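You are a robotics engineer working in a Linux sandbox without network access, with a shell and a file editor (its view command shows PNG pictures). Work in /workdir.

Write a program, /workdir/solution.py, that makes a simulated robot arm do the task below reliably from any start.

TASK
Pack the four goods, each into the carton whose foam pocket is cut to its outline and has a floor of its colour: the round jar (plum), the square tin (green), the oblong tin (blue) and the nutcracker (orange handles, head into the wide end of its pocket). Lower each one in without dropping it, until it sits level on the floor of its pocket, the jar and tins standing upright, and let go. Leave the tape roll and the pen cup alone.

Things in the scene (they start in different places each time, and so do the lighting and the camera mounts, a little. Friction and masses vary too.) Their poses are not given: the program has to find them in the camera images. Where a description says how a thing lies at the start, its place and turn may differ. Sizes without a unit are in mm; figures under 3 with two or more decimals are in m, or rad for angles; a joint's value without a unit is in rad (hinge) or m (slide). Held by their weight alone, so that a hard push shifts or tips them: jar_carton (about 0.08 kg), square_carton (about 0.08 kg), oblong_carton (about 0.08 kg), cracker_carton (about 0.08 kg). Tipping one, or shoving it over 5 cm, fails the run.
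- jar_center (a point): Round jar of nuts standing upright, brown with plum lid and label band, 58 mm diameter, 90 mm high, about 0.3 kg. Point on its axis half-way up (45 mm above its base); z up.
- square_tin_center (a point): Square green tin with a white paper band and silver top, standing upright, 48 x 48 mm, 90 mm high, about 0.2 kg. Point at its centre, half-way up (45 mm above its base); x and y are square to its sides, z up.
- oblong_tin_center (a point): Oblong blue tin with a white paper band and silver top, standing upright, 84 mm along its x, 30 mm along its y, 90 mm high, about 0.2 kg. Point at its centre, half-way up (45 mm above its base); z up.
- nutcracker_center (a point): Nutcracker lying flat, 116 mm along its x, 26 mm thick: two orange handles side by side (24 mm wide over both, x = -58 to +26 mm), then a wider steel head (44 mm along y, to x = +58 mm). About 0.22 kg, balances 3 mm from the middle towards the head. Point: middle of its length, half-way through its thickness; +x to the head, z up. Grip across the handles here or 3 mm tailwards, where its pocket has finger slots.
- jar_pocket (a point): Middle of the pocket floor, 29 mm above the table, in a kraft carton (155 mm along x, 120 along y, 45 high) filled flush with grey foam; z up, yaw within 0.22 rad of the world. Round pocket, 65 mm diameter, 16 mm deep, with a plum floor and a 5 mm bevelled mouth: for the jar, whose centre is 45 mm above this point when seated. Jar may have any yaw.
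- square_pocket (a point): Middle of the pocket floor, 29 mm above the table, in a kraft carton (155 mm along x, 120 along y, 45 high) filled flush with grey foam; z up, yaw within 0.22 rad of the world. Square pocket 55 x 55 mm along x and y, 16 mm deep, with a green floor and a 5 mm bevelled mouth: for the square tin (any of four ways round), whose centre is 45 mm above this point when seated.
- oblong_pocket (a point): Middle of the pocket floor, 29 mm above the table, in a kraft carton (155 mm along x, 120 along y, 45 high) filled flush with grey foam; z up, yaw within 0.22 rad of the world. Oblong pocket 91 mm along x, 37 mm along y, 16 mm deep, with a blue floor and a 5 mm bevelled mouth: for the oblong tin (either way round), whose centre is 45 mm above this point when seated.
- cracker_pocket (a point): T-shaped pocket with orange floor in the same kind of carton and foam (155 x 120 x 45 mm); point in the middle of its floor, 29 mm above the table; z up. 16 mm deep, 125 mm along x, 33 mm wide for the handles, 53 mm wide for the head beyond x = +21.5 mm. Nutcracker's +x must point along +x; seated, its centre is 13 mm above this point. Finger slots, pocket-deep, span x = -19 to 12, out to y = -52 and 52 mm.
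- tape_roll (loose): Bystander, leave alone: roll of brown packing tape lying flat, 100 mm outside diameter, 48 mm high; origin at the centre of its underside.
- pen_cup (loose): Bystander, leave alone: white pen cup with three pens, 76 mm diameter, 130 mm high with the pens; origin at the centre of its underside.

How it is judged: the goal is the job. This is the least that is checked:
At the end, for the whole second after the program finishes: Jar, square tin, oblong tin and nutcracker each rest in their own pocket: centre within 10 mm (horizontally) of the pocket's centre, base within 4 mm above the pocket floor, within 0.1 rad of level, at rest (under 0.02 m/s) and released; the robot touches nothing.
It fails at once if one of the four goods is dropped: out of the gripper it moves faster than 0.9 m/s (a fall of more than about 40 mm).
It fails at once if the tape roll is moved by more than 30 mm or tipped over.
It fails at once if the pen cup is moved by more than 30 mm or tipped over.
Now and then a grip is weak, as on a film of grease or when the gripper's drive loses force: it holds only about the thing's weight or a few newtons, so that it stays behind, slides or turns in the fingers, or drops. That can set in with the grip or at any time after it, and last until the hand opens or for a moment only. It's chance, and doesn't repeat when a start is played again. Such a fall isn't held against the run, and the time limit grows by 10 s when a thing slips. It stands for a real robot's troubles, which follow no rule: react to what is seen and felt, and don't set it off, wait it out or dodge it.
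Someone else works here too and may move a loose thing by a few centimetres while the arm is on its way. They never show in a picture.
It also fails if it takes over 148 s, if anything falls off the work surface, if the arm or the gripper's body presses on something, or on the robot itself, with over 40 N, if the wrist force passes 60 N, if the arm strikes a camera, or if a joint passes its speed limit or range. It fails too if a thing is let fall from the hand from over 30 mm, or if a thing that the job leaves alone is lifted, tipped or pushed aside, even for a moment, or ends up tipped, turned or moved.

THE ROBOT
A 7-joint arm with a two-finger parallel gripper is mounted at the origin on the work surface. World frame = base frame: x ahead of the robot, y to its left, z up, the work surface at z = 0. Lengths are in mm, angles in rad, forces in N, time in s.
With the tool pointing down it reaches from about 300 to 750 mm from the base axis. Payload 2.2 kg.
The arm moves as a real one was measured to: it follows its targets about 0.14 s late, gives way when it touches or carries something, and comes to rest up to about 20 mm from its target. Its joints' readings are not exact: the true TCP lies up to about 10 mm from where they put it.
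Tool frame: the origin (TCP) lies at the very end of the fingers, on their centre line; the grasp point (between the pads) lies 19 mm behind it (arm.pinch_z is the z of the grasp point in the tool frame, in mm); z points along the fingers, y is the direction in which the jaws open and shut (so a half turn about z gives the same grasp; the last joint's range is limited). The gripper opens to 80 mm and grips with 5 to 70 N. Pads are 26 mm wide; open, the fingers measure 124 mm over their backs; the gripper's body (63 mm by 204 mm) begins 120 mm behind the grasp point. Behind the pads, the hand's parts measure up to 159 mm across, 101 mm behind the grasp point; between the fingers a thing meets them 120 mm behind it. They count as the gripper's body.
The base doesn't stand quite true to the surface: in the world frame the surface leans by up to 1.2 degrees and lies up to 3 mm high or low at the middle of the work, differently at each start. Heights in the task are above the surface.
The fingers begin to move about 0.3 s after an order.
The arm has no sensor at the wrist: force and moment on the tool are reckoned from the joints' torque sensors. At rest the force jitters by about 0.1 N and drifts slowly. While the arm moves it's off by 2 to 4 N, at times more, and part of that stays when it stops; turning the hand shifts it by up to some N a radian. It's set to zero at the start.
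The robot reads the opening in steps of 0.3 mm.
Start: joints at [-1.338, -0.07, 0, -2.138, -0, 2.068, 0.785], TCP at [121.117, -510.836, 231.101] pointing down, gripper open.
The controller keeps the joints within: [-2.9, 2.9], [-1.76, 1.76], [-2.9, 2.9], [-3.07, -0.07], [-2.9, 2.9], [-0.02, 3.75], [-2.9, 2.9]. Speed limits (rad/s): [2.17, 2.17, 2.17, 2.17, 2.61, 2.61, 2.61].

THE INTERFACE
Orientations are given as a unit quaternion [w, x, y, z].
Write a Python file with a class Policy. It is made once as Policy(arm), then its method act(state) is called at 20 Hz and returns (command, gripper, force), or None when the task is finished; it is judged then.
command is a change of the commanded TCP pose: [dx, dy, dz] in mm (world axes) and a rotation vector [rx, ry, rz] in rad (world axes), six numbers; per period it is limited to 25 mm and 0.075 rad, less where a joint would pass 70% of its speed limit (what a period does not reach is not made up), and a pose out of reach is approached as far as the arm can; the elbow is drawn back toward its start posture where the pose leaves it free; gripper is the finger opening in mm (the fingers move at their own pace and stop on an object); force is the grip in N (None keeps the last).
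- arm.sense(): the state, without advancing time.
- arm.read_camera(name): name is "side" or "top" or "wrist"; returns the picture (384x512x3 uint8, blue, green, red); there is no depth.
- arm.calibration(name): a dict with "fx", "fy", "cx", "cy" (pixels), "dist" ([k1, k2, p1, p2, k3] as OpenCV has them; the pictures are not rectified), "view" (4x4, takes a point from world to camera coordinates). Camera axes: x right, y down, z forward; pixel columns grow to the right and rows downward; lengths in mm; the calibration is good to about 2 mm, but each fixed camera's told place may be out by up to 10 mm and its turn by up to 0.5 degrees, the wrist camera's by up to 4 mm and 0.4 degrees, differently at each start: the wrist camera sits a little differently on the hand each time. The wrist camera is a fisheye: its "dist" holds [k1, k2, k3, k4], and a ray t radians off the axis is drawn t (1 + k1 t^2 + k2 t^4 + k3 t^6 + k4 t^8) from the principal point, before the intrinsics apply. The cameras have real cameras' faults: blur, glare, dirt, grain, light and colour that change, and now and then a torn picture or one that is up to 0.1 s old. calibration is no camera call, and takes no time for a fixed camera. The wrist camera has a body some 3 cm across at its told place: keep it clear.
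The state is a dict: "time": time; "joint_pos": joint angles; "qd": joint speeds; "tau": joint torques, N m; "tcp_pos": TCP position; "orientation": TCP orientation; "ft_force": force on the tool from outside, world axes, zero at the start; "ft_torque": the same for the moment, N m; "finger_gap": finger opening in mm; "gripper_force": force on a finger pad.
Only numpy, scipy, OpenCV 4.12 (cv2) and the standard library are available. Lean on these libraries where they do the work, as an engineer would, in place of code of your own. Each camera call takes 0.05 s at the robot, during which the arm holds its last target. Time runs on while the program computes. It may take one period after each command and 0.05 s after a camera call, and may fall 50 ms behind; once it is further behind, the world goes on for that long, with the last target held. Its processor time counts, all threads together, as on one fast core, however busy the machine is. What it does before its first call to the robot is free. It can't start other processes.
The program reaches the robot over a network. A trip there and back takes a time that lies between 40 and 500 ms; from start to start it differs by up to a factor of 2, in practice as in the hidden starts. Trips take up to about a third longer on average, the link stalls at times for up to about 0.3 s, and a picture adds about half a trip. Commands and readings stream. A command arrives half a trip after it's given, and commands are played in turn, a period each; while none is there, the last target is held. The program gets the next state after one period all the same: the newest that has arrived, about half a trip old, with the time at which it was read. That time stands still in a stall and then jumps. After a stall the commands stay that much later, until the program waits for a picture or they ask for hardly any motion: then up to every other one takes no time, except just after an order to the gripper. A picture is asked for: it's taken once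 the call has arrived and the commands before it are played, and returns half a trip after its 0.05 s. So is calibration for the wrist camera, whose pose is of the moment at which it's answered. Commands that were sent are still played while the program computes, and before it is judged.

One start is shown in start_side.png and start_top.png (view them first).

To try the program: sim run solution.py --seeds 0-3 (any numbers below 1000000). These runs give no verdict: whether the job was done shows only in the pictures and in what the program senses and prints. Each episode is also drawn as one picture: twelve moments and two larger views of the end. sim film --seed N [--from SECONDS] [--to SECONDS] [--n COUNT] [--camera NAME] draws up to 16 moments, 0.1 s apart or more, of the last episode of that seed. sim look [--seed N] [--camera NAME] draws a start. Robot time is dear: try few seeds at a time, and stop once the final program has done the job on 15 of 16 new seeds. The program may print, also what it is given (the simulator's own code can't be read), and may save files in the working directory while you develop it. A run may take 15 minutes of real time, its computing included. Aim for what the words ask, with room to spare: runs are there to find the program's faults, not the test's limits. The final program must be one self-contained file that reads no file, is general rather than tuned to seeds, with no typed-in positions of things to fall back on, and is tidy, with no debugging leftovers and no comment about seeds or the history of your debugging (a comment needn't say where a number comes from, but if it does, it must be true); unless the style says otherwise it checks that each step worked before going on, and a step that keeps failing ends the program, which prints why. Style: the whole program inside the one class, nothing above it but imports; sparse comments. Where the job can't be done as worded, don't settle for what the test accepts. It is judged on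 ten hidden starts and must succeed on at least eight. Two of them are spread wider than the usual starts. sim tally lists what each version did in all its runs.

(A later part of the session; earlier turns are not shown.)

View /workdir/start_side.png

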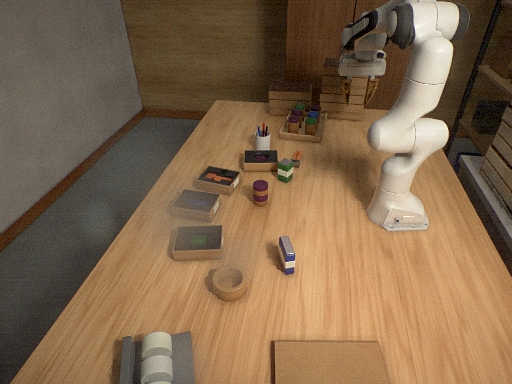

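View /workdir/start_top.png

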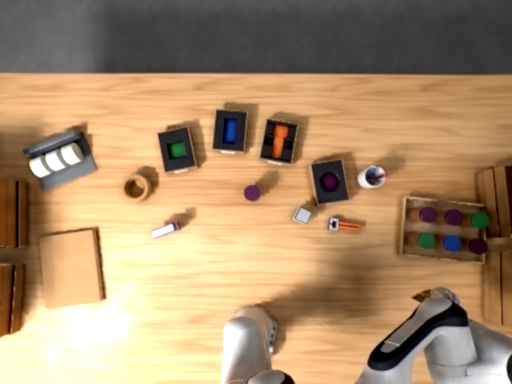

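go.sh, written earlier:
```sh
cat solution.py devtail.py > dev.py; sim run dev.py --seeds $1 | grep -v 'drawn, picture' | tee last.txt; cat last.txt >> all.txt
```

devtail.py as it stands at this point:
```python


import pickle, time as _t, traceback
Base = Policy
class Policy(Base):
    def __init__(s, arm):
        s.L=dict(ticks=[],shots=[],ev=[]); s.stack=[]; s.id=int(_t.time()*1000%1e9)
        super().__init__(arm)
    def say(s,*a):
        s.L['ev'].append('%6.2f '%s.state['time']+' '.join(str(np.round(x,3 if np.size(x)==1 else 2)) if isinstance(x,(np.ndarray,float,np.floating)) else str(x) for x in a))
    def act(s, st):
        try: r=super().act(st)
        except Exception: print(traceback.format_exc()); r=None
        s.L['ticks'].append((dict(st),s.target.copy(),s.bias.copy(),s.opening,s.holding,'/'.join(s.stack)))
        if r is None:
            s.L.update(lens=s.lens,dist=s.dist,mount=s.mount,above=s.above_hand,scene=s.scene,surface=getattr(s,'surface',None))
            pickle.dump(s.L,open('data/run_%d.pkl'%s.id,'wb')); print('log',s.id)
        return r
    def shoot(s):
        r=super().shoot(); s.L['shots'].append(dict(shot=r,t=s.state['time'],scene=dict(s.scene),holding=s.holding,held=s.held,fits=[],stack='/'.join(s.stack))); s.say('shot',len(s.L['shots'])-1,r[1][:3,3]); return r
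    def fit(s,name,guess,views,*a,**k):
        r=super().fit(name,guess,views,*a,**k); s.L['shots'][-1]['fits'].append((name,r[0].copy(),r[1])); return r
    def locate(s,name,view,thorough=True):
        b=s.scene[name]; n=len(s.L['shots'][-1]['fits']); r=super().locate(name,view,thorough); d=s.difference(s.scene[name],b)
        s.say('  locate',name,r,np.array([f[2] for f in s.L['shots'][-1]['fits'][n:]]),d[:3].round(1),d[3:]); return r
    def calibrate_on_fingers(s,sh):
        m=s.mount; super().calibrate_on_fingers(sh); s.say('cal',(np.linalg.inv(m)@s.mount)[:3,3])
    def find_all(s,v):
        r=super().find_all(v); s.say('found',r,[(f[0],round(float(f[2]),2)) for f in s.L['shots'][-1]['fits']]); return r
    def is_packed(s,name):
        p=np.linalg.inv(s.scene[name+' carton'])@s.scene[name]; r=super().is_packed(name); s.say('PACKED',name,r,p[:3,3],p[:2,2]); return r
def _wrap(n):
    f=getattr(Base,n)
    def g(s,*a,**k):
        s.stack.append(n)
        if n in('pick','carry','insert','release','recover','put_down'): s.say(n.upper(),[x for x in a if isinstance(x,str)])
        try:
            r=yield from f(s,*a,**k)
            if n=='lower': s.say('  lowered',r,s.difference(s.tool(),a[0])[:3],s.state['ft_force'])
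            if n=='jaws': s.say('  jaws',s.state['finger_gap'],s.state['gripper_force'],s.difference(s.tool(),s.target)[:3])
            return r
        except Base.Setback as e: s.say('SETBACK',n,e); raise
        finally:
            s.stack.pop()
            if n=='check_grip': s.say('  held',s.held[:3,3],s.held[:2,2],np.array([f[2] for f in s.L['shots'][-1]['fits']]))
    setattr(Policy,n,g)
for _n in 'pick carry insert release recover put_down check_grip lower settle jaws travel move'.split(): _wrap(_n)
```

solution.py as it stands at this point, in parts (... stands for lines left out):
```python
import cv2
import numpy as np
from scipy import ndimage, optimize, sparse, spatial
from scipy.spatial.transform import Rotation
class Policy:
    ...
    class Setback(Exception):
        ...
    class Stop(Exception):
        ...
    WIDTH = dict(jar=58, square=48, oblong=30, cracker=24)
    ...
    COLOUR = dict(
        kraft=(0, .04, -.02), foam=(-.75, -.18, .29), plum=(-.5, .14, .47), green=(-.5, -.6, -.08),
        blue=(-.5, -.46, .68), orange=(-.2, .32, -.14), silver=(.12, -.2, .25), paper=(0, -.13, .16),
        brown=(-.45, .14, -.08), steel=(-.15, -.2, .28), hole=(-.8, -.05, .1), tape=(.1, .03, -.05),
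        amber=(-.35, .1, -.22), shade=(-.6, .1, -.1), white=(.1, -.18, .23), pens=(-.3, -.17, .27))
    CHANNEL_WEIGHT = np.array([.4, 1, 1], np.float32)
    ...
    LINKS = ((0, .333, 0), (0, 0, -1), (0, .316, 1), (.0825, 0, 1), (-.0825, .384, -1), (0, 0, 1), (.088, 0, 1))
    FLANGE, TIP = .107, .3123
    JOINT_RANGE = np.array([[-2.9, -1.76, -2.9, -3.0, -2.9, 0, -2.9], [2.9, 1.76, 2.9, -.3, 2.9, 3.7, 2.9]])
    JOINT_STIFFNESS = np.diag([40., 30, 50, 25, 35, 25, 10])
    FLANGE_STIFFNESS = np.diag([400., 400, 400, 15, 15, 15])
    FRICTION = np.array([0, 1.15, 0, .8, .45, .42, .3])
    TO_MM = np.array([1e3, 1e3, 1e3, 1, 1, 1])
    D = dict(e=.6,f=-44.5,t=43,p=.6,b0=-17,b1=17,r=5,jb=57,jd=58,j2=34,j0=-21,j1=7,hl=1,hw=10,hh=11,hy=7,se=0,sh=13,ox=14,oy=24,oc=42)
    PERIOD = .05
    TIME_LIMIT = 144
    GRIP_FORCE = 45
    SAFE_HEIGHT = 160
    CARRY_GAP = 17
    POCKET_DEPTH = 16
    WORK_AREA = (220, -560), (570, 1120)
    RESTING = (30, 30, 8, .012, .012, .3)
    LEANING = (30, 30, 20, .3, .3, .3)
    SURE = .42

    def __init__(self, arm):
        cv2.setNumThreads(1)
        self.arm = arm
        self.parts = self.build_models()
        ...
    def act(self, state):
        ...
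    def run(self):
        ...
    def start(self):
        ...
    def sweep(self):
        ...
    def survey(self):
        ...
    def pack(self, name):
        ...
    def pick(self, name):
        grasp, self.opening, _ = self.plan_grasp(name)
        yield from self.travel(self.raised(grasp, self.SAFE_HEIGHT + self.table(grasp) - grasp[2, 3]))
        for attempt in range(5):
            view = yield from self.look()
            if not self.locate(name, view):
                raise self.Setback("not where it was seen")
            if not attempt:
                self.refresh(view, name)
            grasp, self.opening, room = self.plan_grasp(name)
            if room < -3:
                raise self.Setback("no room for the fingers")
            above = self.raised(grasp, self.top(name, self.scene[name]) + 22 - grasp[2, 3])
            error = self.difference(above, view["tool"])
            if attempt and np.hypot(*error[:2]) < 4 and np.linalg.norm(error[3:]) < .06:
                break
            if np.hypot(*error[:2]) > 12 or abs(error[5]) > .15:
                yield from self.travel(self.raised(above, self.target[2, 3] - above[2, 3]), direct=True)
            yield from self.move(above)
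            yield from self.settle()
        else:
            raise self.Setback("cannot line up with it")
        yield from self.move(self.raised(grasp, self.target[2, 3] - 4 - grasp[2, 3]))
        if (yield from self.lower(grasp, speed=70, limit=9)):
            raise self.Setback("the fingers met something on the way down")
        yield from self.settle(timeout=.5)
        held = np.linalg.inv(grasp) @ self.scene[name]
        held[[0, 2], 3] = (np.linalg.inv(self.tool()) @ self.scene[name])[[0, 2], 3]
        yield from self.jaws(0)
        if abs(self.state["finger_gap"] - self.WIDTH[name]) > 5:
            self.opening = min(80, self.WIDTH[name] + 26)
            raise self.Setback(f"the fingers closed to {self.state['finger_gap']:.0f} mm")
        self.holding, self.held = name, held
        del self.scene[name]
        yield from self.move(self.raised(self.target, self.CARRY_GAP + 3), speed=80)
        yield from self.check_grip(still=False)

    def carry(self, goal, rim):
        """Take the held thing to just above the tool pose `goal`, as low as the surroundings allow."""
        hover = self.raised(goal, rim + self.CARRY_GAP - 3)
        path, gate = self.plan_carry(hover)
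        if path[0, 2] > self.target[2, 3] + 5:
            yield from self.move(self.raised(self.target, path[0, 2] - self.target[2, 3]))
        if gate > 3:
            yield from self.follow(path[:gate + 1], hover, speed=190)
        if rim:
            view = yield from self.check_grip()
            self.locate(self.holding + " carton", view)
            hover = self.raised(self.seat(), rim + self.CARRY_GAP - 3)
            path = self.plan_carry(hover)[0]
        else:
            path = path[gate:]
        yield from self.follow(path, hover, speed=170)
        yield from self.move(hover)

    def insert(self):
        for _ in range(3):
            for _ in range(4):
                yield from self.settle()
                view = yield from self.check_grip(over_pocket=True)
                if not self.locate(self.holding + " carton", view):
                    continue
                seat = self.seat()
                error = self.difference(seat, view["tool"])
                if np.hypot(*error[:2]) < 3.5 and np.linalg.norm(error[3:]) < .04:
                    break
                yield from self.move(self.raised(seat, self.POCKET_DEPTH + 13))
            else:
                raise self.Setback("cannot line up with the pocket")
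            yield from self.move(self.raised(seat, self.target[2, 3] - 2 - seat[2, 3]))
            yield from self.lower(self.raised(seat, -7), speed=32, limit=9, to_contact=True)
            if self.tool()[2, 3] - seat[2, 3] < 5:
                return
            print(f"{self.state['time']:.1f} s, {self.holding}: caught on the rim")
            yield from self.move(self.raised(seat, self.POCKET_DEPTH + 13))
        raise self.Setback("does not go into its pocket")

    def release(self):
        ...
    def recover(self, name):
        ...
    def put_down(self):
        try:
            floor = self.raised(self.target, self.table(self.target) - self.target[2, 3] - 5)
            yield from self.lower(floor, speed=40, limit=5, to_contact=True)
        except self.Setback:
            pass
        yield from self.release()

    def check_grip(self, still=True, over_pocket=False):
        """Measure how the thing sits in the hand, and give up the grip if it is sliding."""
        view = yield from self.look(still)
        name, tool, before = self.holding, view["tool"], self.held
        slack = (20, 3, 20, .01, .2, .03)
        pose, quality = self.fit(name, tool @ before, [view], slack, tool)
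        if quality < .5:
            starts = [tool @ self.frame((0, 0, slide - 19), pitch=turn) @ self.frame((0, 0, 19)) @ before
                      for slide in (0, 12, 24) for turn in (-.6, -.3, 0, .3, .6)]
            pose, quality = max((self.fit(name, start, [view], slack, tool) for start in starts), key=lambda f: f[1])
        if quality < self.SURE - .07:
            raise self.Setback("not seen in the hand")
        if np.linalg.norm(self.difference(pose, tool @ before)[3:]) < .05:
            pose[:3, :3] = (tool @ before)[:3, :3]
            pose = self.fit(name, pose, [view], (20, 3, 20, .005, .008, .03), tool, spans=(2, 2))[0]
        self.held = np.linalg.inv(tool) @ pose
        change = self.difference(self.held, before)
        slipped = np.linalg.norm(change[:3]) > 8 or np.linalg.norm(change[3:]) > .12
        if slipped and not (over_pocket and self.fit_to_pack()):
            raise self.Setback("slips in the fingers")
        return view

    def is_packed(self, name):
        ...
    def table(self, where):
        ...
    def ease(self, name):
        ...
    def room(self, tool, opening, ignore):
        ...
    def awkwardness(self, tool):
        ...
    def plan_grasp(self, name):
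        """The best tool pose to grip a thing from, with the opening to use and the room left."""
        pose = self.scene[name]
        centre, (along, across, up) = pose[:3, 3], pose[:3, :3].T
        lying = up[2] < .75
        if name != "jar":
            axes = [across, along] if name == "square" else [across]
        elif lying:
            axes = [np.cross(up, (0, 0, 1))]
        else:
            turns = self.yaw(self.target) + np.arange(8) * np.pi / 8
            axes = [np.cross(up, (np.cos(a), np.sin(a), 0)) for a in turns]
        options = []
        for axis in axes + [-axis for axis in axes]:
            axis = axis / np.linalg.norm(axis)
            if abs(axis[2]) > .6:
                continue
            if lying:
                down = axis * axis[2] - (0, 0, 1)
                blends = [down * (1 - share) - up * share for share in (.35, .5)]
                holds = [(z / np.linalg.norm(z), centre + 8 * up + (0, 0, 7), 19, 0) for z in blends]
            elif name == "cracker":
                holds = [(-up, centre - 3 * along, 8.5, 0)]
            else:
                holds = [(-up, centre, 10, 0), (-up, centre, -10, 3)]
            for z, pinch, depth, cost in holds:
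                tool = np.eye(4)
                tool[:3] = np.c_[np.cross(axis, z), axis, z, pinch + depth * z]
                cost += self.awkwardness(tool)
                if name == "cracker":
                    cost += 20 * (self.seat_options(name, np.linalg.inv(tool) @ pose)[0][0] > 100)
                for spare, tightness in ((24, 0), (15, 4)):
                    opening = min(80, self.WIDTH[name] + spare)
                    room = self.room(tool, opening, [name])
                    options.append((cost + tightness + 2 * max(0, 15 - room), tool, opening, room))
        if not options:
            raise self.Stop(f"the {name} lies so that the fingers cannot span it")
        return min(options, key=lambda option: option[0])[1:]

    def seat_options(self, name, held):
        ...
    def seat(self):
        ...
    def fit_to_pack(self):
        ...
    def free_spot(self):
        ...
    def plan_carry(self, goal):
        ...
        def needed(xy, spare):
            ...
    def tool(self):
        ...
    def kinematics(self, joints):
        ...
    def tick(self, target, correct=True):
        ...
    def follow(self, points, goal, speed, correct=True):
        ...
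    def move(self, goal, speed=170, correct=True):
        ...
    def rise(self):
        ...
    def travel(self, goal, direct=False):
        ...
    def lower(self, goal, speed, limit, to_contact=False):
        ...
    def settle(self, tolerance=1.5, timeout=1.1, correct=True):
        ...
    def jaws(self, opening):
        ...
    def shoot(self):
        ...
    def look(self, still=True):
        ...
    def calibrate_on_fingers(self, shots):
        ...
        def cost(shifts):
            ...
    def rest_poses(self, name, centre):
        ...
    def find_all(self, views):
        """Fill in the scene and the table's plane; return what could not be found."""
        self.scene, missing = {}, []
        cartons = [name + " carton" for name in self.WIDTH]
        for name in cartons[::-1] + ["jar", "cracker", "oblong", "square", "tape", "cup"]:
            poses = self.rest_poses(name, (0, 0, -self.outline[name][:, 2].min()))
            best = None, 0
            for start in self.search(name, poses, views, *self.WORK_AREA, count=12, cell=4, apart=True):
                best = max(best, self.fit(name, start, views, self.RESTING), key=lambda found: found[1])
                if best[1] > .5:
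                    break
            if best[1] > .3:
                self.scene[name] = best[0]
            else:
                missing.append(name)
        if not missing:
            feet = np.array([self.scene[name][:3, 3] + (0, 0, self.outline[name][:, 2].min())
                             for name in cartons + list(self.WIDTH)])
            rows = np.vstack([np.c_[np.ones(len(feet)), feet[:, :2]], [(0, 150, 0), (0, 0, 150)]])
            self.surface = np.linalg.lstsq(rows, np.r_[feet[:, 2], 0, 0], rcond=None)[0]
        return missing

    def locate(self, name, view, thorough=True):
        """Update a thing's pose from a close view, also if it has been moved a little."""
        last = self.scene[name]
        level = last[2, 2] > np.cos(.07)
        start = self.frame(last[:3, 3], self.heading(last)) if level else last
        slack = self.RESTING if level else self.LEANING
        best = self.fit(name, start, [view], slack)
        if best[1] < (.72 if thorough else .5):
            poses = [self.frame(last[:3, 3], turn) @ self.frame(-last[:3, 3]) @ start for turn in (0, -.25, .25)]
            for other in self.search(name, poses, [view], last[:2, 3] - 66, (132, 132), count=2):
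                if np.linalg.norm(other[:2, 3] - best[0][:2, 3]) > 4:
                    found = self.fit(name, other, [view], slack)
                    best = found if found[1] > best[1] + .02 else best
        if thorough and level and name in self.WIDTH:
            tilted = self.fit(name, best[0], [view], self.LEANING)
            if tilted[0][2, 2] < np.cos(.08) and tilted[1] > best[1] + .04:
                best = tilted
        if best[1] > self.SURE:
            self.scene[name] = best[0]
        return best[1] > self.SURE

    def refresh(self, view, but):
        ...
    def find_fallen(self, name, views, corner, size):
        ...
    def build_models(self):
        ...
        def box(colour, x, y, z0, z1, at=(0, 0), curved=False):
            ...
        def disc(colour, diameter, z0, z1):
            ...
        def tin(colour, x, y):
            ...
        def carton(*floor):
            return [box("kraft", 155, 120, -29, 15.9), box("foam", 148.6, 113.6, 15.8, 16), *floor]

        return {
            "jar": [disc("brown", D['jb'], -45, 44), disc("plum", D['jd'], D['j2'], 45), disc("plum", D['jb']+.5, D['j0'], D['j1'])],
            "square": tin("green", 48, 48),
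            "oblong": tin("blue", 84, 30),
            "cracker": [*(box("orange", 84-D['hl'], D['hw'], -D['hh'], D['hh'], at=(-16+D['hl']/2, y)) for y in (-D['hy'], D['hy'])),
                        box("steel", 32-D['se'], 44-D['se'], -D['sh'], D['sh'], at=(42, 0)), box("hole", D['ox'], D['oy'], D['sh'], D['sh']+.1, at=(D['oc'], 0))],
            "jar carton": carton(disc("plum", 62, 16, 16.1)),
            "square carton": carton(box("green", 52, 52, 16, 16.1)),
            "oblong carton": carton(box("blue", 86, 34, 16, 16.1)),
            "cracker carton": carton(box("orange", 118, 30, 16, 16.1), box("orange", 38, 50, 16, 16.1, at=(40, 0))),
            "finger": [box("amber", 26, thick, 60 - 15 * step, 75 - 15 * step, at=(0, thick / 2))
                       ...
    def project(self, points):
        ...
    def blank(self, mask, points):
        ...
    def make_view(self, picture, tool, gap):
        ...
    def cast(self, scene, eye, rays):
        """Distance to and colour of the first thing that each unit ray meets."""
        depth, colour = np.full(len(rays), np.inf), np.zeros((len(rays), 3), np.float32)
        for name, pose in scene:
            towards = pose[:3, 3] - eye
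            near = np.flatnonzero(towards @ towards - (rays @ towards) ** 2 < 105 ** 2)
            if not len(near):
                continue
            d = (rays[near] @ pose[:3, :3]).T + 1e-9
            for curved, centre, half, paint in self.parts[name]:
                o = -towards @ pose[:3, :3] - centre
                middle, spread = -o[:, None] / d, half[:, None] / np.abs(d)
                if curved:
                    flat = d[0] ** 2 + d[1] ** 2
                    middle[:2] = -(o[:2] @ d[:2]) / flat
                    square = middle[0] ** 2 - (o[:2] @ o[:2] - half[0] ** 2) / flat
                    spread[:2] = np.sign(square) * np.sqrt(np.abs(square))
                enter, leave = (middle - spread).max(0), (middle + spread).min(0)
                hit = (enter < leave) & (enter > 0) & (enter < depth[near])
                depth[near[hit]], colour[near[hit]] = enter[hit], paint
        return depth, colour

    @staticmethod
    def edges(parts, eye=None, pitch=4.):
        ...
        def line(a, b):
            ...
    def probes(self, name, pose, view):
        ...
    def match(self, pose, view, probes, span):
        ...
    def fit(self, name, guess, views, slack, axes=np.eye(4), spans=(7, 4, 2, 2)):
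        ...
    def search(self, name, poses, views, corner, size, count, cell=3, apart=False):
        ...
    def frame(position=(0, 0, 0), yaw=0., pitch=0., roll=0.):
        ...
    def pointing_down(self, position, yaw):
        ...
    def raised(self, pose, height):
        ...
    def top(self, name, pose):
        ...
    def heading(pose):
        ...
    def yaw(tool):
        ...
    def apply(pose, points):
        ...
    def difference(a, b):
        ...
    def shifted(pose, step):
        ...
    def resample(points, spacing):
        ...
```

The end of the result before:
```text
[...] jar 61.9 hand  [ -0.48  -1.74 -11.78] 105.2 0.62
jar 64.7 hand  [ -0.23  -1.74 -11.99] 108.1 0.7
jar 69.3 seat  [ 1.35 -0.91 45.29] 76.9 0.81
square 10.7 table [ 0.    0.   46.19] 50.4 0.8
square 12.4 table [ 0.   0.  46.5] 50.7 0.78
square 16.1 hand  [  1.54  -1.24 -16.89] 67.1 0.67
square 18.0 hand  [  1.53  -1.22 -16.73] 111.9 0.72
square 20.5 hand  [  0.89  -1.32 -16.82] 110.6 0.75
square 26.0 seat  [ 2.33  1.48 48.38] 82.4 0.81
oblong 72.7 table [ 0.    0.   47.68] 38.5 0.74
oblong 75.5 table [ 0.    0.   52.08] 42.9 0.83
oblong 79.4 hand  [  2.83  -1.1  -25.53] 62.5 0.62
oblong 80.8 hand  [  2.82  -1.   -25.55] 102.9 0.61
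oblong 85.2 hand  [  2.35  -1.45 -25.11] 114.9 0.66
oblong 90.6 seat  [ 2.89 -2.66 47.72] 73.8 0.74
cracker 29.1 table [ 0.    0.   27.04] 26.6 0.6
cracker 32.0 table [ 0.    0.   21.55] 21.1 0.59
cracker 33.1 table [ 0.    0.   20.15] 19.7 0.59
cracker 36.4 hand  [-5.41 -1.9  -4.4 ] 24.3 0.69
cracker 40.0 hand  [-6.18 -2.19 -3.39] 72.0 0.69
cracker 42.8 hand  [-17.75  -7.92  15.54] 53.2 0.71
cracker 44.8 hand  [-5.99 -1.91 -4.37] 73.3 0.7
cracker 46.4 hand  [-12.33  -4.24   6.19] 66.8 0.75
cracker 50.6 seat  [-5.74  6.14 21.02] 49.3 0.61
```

```bash
cd /workdir; python3 - <<'E'
s=open('solution.py').read()
def rep(a,b):
    global s
    assert s.count(a)==1,(s.count(a),a)
    s=s.replace(a,b)
def between(a,b,new):
    global s
    i=s.index(a); j=s.index(b,i); s=s[:i]+new+s[j:]
between("    D = dict(","    PERIOD","    D = dict(e=1.2,f=-45,t=42.5,p=1,b0=-19,b1=17,r=4.5,jb=57.5,jd=58,j2=31,j0=-24,j1=7,hl=0,hw=11,hh=12,hy=6.3,se=0,sh=13,ox=14,oy=23,oc=41.5)\n")
rep('''    RESTING = (30, 30, 8, .012, .012, .3)
''','''    # How far a fit may stray from its start: mm along and rad about three axes.
    UPRIGHT = (30, 30, 8, .01, .01, .3)
    STANDING = (30, 30, .7, .006, .006, .3)
''')
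rep("self.fit(name, start, views, self.RESTING)","self.fit(name, start, views, self.UPRIGHT)")
between('''        slack = (20, 3, 20, .01, .2, .03)''','''        change = self.difference(self.held''','''        pose, quality = self.fit(name, tool @ before, [view], (play, play, .4, .004, .004, .02 * play), tool)
        shifts = [(0, 0)]
        if quality < .5:
            shifts = [(slide, turn) for slide in (0, 14, 28) for turn in (-.5, -.2, 0, .2, .5)]
        for slide, turn in shifts:
            start = tool @ self.frame((0, 0, slide - 15), pitch=turn) @ self.frame((0, 0, 15)) @ before
            moved, better = self.fit(name, start, [view], (15, .4, 15, .005, .2, .01), tool)
            if better - .07 > quality:
                pose, quality = moved, better - .07
        if quality < self.SURE - .07:
            raise self.Setback("not seen in the hand")
        self.held = np.linalg.inv(tool) @ pose
''')
rep("def check_grip(self, still=True, over_pocket=False):","def check_grip(self, still=True, over_pocket=False, play=.15):")
rep("self.check_grip(still=False)","self.check_grip(still=False, play=2)")
between('''        start = self.frame(last[:3, 3], self.heading(last)) if''','''        best = self.fit(name, start, [view], slack)''','''        start, slack = last, self.LEANING
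        if level:
            start, slack = self.frame(last[:3, 3], self.heading(last)), self.UPRIGHT
            if name in self.WIDTH:
                start[2, 3], slack = self.resting_height(name), self.STANDING
''')
rep('''            if tilted[0][2, 2] < np.cos(.08) and tilted[1] > best[1] + .04:''','''            if tilted[0][2, 2] < np.cos(.08) and tilted[1] > best[1] + .07:''')
rep('''    def locate(self''','''    def resting_height(self, name):
        """Height of a level good's centre on what carries it: the table, a pocket's floor or the foam."""
        pose, half = self.scene[name], -self.outline[name][:, 2].min()
        supports = [self.table(pose)]
        for good in self.WIDTH:
            carton = self.scene[good + " carton"]
            if (np.abs(self.apply(np.linalg.inv(carton), pose[:3, 3])[:2]) < (80, 62)).all():
                supports = [carton[2, 3], carton[2, 3] + self.POCKET_DEPTH]
        return half + min(supports, key=lambda height: abs(pose[2, 3] - half - height))

    def locate(self''')
rep('''            "jar carton": carton(disc("plum", 62, 16, 16.1)),
            "square carton": carton(box("green", 52, 52, 16, 16.1)),
            "oblong carton": carton(box("blue", 86, 34, 16, 16.1)),
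            "cracker carton": carton(box("orange", 118, 30, 16, 16.1), box("orange", 38, 50, 16, 16.1, at=(40, 0))),
''','''            "jar carton": carton(disc("plum", 64, 0, .1)),
            "square carton": carton(box("green", 54, 54, 0, .1)),
            "oblong carton": carton(box("blue", 89, 36, 0, .1)),
            "cracker carton": carton(box("orange", 123, 32, 0, .1), box("orange", 40, 52, 0, .1, at=(42, 0))),
''')
rep('''            for curved, centre, half, paint in self.parts[name]:''','''            for index, (curved, centre, half, paint) in enumerate(self.parts[name]):''')
rep('''                hit = (enter < leave) & (enter > 0) & (enter < depth[near])
''','''                hit = (enter < leave) & (enter > 0)
                if "carton" in name and index > 1:
                    enter -= self.POCKET_DEPTH / np.abs(d[2])  # a pocket's floor shows through the foam
                hit &= enter < depth[near]
''')
rep('''        if (yield from self.lower(grasp, speed=70, limit=9)):
            raise self.Setback("the fingers met something on the way down")
        yield from self.settle(timeout=.5)
''','''        if name == "cracker":
            yield from self.feel_for_support(grasp)
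        elif (yield from self.lower(grasp, speed=70, limit=9)):
            raise self.Setback("the fingers met something on the way down")
        yield from self.settle(timeout=.5)
''')
rep('''    def carry(self''','''    def feel_for_support(self, grasp):
        """The flat nutcracker is gripped just above what it lies on, which is found by touch."""
        yield from self.lower(self.raised(grasp, -22), speed=40, limit=5, to_contact=True)
        off = self.tool()[2, 3] - grasp[2, 3] + 4
        if off > 10:
            raise self.Setback("the fingers met something on the way down")
        self.scene["cracker"] = self.raised(self.scene["cracker"], off)
        yield from self.move(self.raised(grasp, off - 1), correct=False)

    def carry(self''')
rep("centre - 3 * along, 8.5, 0)","centre - 3 * along, 9, 0)")
rep("self.raised(seat, -7), speed=32, limit=9,","self.raised(seat, -13), speed=32, limit=6,")
rep("seat[2, 3] < 5:","seat[2, 3] < 7:")
open('solution.py','w').write(s)
E
sed -i "s/^def _wrap(n):/def _wrap(n):/; s/'pick carry insert/'feel_for_support pick carry insert/" devtail.py
bash go.sh 1-4; for i in $(grep -o 'log [0-9]*' last.txt | cut -d' ' -f2); do echo == $i; python3 dv.py $i | grep -E 'cal|held|lowered|PACKED|SETB|False|PICK'|cut -c1-170; done
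```

```text
seed 1: ran (145.4 s, 7.45 s of it while the program computed)
  peaks (forces smoothed over 0.04 s; joint_speed as a share of its limit): {'wrist_N': 11.07, 'joint_speed': 0.61}
  printed:
    39.3 s, oblong: slips in the fingers
    96.8 s, oblong: slips in the fingers
    112.5 s, oblong: slips in the fingers
    126.2 s, oblong: slips in the fingers
    139.6 s, oblong: slips in the fingers
    Stopped: out of time.
    log 216184105
seed 2: ran (124.73 s, 8.1 s of it while the program computed)
  peaks (forces smoothed over 0.04 s; joint_speed as a share of its limit): {'wrist_N': 12.16, 'joint_speed': 0.55}; upsets: ['jar was moved 19 mm at 53.5 s']
  printed:
    77.2 s, jar: cannot line up with it
    88.7 s, jar: cannot line up with it
    100.8 s, jar: cannot line up with it
    All four goods are packed.
    log 216184092
seed 3: ran (88.18 s, 4.25 s of it while the program computed)
  peaks (forces smoothed over 0.04 s; joint_speed as a share of its limit): {'wrist_N': 12.2, 'joint_speed': 0.59}; upsets: ['jar was moved 25 mm at 8.9 s']
  printed:
    All four goods are packed.
    log 216184098
seed 4: ran (87.86 s, 4.54 s of it while the program computed)
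  peaks (forces smoothed over 0.04 s; joint_speed as a share of its limit): {'wrist_N': 14.46, 'joint_speed': 0.55}
  printed:
    All four goods are packed.
    log 216184217
4 run
== 216184105
  7.12 cal [-1.51 -1.67 -0.29]
  7.12 PICK ['square']
 13.27   lowered False [-0.28 -0.53  8.68] [-0.87  7.34  1.34]
 15.39   held [ -0.95  -0.37 -10.19] [-0.  0.] [0.62 0.64]
 19.96   held [ -0.94  -0.36 -10.13] [-0.  0.] [0.59 0.62]
 22.52   held [ -0.95  -0.36 -10.12] [-0.  0.] [0.57 0.59]
 24.51   lowered False [-0.33  0.52  8.87] [-5.6   6.54  5.89]
 27.04 PACKED square True [ 0.25  1.96 44.81] [0. 0.]
 27.04 PICK ['oblong']
 33.81   lowered False [-0.54  1.82  8.84] [-3.06  7.56 -0.12]
 36.02   held [ -0.79  -3.19 -10.17] [-0. -0.] [0.38 0.24 0.3  0.31 0.28 0.43 0.19 0.23 0.24 0.27 0.26 0.27 0.23 0.25
 39.27 SETBACK check_grip slips in the fingers
 39.27   held [  4.3   -2.89 -10.9 ] [0.39 0.  ] [0.13 0.45 0.28 0.28 0.34 0.22 0.46 0.37 0.36 0.35 0.21 0.36 0.37 0.37
 39.27 SETBACK carry slips in the fingers
 42.18   lowered True [ 0.8   1.02 36.96] [-5.15  1.3   7.63]
 45.71 PACKED oblong False [-159.84  -78.57   14.54] [0.   0.01]
 45.71 PICK ['cracker']
 52.15   lowered True [-0.25 -0.03 20.48] [-6.88 -0.21 10.24]
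 54.62   held [ 3.79  0.38 -9.39] [ 0. -0.] [0.61 0.65]
 59.67   held [ 4.63  0.06 -7.77] [ 0. -0.] [0.49 0.52 0.65 0.64 0.64 0.35 0.63 0.65 0.65 0.65 0.33 0.6  0.66 0.65
 62.98   held [ 4.61  0.06 -7.75] [ 0. -0.] [0.69 0.71]
 64.84   lowered True [ 0.07  0.34 12.83] [0.03 4.53 7.82]
 67.47 PACKED cracker True [ 0.97  2.3  12.99] [-0. -0.]
 67.47 PICK ['jar']
 74.01   lowered False [-0.39  0.34 11.88] [2.24 5.39 1.93]
 76.21   held [  0.36  -0.26 -13.35] [ 0.02 -0.  ] [0.52 0.63]
 80.86   held [  0.34  -0.27 -13.4 ] [ 0.02 -0.  ] [0.56 0.56]
 83.33   held [  0.32  -0.27 -13.49] [ 0.02 -0.  ] [0.69 0.69]
 85.44   lowered True [ 0.21 -0.49 11.38] [-0.24  4.09  8.05]
 88.13 PACKED jar True [ 1.93 -2.53 44.95] [-0. -0.]
 88.13 PICK ['oblong']
 94.52   lowered False [-0.73  0.02  8.73] [1.56 5.39 1.28]
 96.85 SETBACK check_grip slips in the fingers
 96.85   held [-2.43 -0.13  9.64] [-0.01 -0.  ] [0.3  0.33 0.34 0.48 0.37 0.25 0.34 0.34 0.49 0.49 0.34 0.26 0.31 0.5
 96.85 SETBACK pick slips in the fingers
 99.28   lowered False [2.94 0.48 8.47] [1.05 4.93 4.5 ]
102.76 PACKED oblong False [-162.87  -75.27   13.11] [ 0.04 -0.01]
102.76 PICK ['oblong']
110.38   lowered False [-0.38 -0.09  7.79] [2.08 4.4  1.62]
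112.52 SETBACK check_grip slips in the fingers
112.52   held [  6.87  -0.17 -21.17] [-0.15 -0.  ] [0.32 0.24 0.41 0.34 0.51 0.46 0.22 0.34 0.35 0.5  0.52 0.1  0.33 0.28
112.52 SETBACK pick slips in the fingers
114.12   lowered True [ 0.22  0.15 30.07] [0.6  3.03 4.83]
117.50 PACKED oblong False [-160.86  -72.24   15.99] [ 0.02 -0.01]
117.50 PICK ['oblong']
124.02   lowered False [ 0.07 -0.29  7.45] [1.76 5.52 1.85]
126.15 SETBACK check_grip slips in the fingers
126.15   held [  5.41  -0.25 -19.41] [-0.15 -0.  ] [0.35 0.25 0.34 0.51 0.53 0.45 0.22 0.44 0.51 0.53 0.5  0.17 0.16 0.52
126.15 SETBACK pick slips in the fingers
127.77   lowered True [ 0.26 -0.55 31.28] [1.15 4.12 5.43]
131.21 PACKED oblong False [-160.49  -70.48   14.73] [ 0.01 -0.  ]
131.21 PICK ['oblong']
137.31   lowered False [-0.03  0.23  8.32] [2.35 4.14 1.62]
139.59 SETBACK check_grip slips in the fingers
139.59   held [  5.21  -0.27 -18.73] [-0.14 -0.  ] [0.33 0.26 0.39 0.52 0.54 0.46 0.24 0.46 0.52 0.54 0.52 0.19 0.27 0.51
139.59 SETBACK pick slips in the fingers
141.07   lowered True [ 0.52 -0.48 31.72] [1.74 5.59 4.33]
== 216184092
  7.51 cal [-1.58  2.41 -1.17]
  7.51 PICK ['cracker']
 15.00   lowered True [ 0.57 -0.37 22.13] [-3.17 -0.82 12.2 ]
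 17.61   held [  2.91   0.39 -10.03] [ 0. -0.] [0.54 0.61]
 19.56   held [ 2.49 -0.02 -7.05] [0.04 0.  ] [0.48 0.6  0.64 0.64 0.63 0.36 0.6  0.64 0.63 0.64 0.58 0.5  0.64 0.63
 22.99   held [ 2.49 -0.07 -7.12] [0.04 0.  ] [0.61 0.62]
 25.06   lowered True [ 0.44 -0.27 12.39] [-1.98 -1.87  7.13]
 28.01 PACKED cracker True [-0.04  1.51 13.04] [0. 0.]
 28.01 PICK ['oblong']
 34.32   lowered False [-0.48 -0.17 11.41] [1.75 0.2  1.09]
 36.60   held [ 0.01 -0.74 -8.7 ] [-0.  0.] [0.51 0.48]
 41.42   held [-0.01 -0.76 -8.71] [-0.  0.] [0.49 0.42 0.5  0.51 0.5  0.25 0.26 0.36 0.51 0.5  0.2  0.28 0.31 0.51
 46.15   held [ 0.01 -0.73 -8.64] [-0. -0.] [0.57 0.61]
 48.23   lowered False [ 0.92 -0.32 10.39] [0.15 2.   3.11]
 50.77 PACKED oblong True [ 1.3  -0.06 44.79] [0. 0.]
 50.77 PICK ['square']
 55.75   lowered False [-0.46  0.56  9.6 ] [-0.1   0.88  0.79]
 58.02   held [ -1.11  -1.34 -10.44] [-0. -0.] [0.54 0.49]
 59.89   held [ -1.12  -1.37 -10.52] [-0. -0.] [0.53 0.53]
 62.40   held [ -1.15  -1.36 -10.59] [-0. -0.] [0.58 0.62]
 64.43   lowered False [0.28 0.34 8.1 ] [-2.09  0.55  4.32]
 67.03 PACKED square True [ 1.24 -0.9  45.03] [0. 0.]
 67.03 PICK ['jar']
 77.22 SETBACK pick cannot line up with it
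 80.09 PACKED jar False [  56.3  -187.54    8.9 ] [0.02 0.02]
 80.09 PICK ['jar']
 88.72 SETBACK pick cannot line up with it
 91.52 PACKED jar False [  56.52 -187.59    9.89] [0.02 0.02]
 91.52 PICK ['jar']
100.76 SETBACK pick cannot line up with it
103.57 PACKED jar False [  55.71 -184.21    7.26] [ 0.03 -0.05]
103.57 PICK ['jar']
109.47   lowered False [-0.53  0.   11.12] [-1.06 -0.41  0.8 ]
111.62   held [-1.05 -1.45 -8.99] [-0. -0.] [0.43 0.2  0.38 0.38 0.35 0.17 0.14 0.19 0.38 0.36 0.18 0.16 0.2  0.15
114.87   held [-1.06 -1.44 -9.05] [-0. -0.] [0.46 0.12 0.46 0.46 0.45 0.31 0.16 0.41 0.45 0.43 0.32 0.12 0.25 0.45
117.72   held [-1.03 -1.45 -9.02] [-0. -0.] [0.54 0.56]
119.78   lowered True [ 1.21 -0.5   8.97] [-1.8  -1.21  2.71]
123.21 PACKED jar True [ 2.06 -2.78 44.62] [0. 0.]
== 216184098
  6.96 cal [ 1.08  1.62 -1.58]
  6.96 PICK ['jar']
 14.70   lowered False [-0.54 -0.09 10.83] [-2.83  0.51 -1.17]
 17.34   held [ -0.71  -1.08 -10.57] [-0. -0.] [0.51 0.54]
 20.93   held [ -0.72  -1.1  -10.64] [-0. -0.] [0.52 0.57]
 23.18   held [ -0.69  -1.11 -10.66] [-0. -0.] [0.58 0.63]
 25.05   lowered True [-0.15  0.91  8.24] [-3.67 -0.76 -0.5 ]
 27.56 PACKED jar True [ 0.8   1.1  44.99] [0. 0.]
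 27.56 PICK ['cracker']
 33.79   lowered True [-0.38 -0.78 22.64] [-8.02 -2.39  9.27]
 36.33   held [ -0.78  -0.97 -10.07] [-0.  0.] [0.44 0.34 0.38 0.39 0.38 0.28 0.39 0.39 0.41 0.39 0.29 0.29 0.26 0.33
 40.51   held [-2.73 -0.96 -4.93] [ 0.08 -0.  ] [0.49 0.51 0.67 0.68 0.7  0.42 0.68 0.69 0.69 0.7  0.42 0.54 0.69 0.41
 40.51   locate cracker carton False [0. 0. 0.] [0. 0. 0.] [0. 0. 0.]
 43.89   held [-2.73 -0.98 -4.98] [ 0.07 -0.  ] [0.53 0.6 ]
 45.99   lowered False [-0.58 -0.11 14.06] [-2.52 -1.72  4.16]
 48.76 PACKED cracker True [-1.21 -1.48 12.99] [0. 0.]
 48.76 PICK ['square']
 54.35   lowered False [-0.41 -0.59 12.12] [-0.91 -2.27 -0.15]
 56.52   held [ 0.14 -1.3  -9.36] [-0. -0.] [0.72 0.65]
 59.08   held [ 0.14 -1.3  -9.28] [-0. -0.] [0.74 0.74]
 61.98   held [ 0.14 -1.31 -9.21] [-0. -0.] [0.68 0.68]
 62.94   held [ 0.14 -1.31 -9.15] [-0. -0.] [0.7  0.69]
 64.92   lowered True [-0.1  -0.17  9.77] [-3.94 -1.88  3.02]
 67.46 PACKED square True [ 0.1   0.93 44.77] [-0.  0.]
 67.46 PICK ['oblong']
 69.58   locate square False [0.16 0.1  0.26] [0. 0. 0.] [0. 0. 0.]
 73.13   lowered False [-1.28 -0.54 21.53] [-1.27 -3.45 -1.36]
 75.58   held [-0.24 -1.36 -9.55] [ 0. -0.] [0.61 0.61]
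 78.71   held [-0.25 -1.4  -9.63] [ 0. -0.] [0.52 0.54]
 81.81   held [-0.23 -1.39 -9.65] [ 0. -0.] [0.58 0.6 ]
 83.78   lowered False [-0.25  0.14  8.63] [-2.62  0.63 -0.53]
 86.71 PACKED oblong True [ 0.69 -0.99 44.82] [0. 0.]
== 216184217
  7.74 cal [2.06 2.16 0.19]
  7.74 PICK ['cracker']
 14.85   lowered True [-0.73  0.46 26.81] [ 1.91 -1.44 14.42]
 17.40   held [-0.35  0.38 -6.26] [-0.05 -0.  ] [0.43 0.29 0.52 0.51 0.47 0.49 0.57 0.52 0.54 0.5  0.32 0.62 0.52 0.54
 21.73   held [ 0.54  0.29 -7.2 ] [-0. -0.] [0.44 0.46 0.48 0.47 0.47 0.26 0.52 0.47 0.46 0.25 0.26 0.26 0.47 0.31
 25.24   held [ 0.54  0.28 -7.22] [-0.01 -0.  ] [0.47 0.52 0.5  0.5  0.51 0.31 0.39 0.5  0.51 0.29 0.32 0.28 0.12 0.38
 26.96   held [ 0.53  0.26 -7.25] [-0.01 -0.  ] [0.49 0.52 0.54 0.54 0.55 0.31 0.28 0.55 0.54 0.28 0.32 0.24 0.27 0.3
 29.16   lowered True [-0.27  0.09 17.38] [-1.73  3.37  8.14]
 31.93 PACKED cracker True [ 0.27 -3.14 12.99] [ 0. -0.]
 31.93 PICK ['jar']
 38.29   lowered False [-0.88  0.37 23.82] [2.28 3.82 1.51]
 40.85   held [ -0.8   -1.84 -10.32] [-0. -0.] [0.55 0.5 ]
 42.70   held [ -0.79  -1.85 -10.47] [-0. -0.] [0.55 0.57]
 45.08   held [ -0.72  -1.88 -10.46] [ 0. -0.] [0.61 0.64]
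 47.12   lowered False [ 0.38 -0.09  9.11] [1.69 4.9  3.06]
 49.79 PACKED jar True [-1.47  0.75 44.84] [ 0. -0.]
 49.79 PICK ['oblong']
 56.30   lowered False [-0.43  0.3  23.45] [5.39 0.78 1.7 ]
 59.12   held [-0.55 -1.76 -7.92] [-0. -0.] [0.53 0.45]
 61.02   held [-0.58 -1.79 -8.  ] [-0. -0.] [0.55 0.57]
 63.82   held [-0.55 -1.77 -7.99] [-0. -0.] [0.61 0.66]
 65.78   lowered False [0.31 0.74 6.55] [3.34 0.76 1.73]
 68.39 PACKED oblong True [ 1.37  0.91 44.71] [-0.  0.]
 68.39 PICK ['square']
 74.29   lowered False [-0.59 -0.04 11.89] [4.32 1.01 1.43]
 76.54   held [-0.31 -1.98 -9.26] [-0. -0.] [0.65 0.49]
 79.40   held [-0.33 -1.95 -9.38] [-0.  0.] [0.53 0.5 ]
 81.78   held [-0.34 -1.94 -9.47] [-0.  0.] [0.58 0.59]
 83.81   lowered True [ 0.11 -0.81  8.47] [2.65 0.77 4.49]
 86.41 PACKED square True [ 1.46 -1.53 45.12] [-0.  0.]
```

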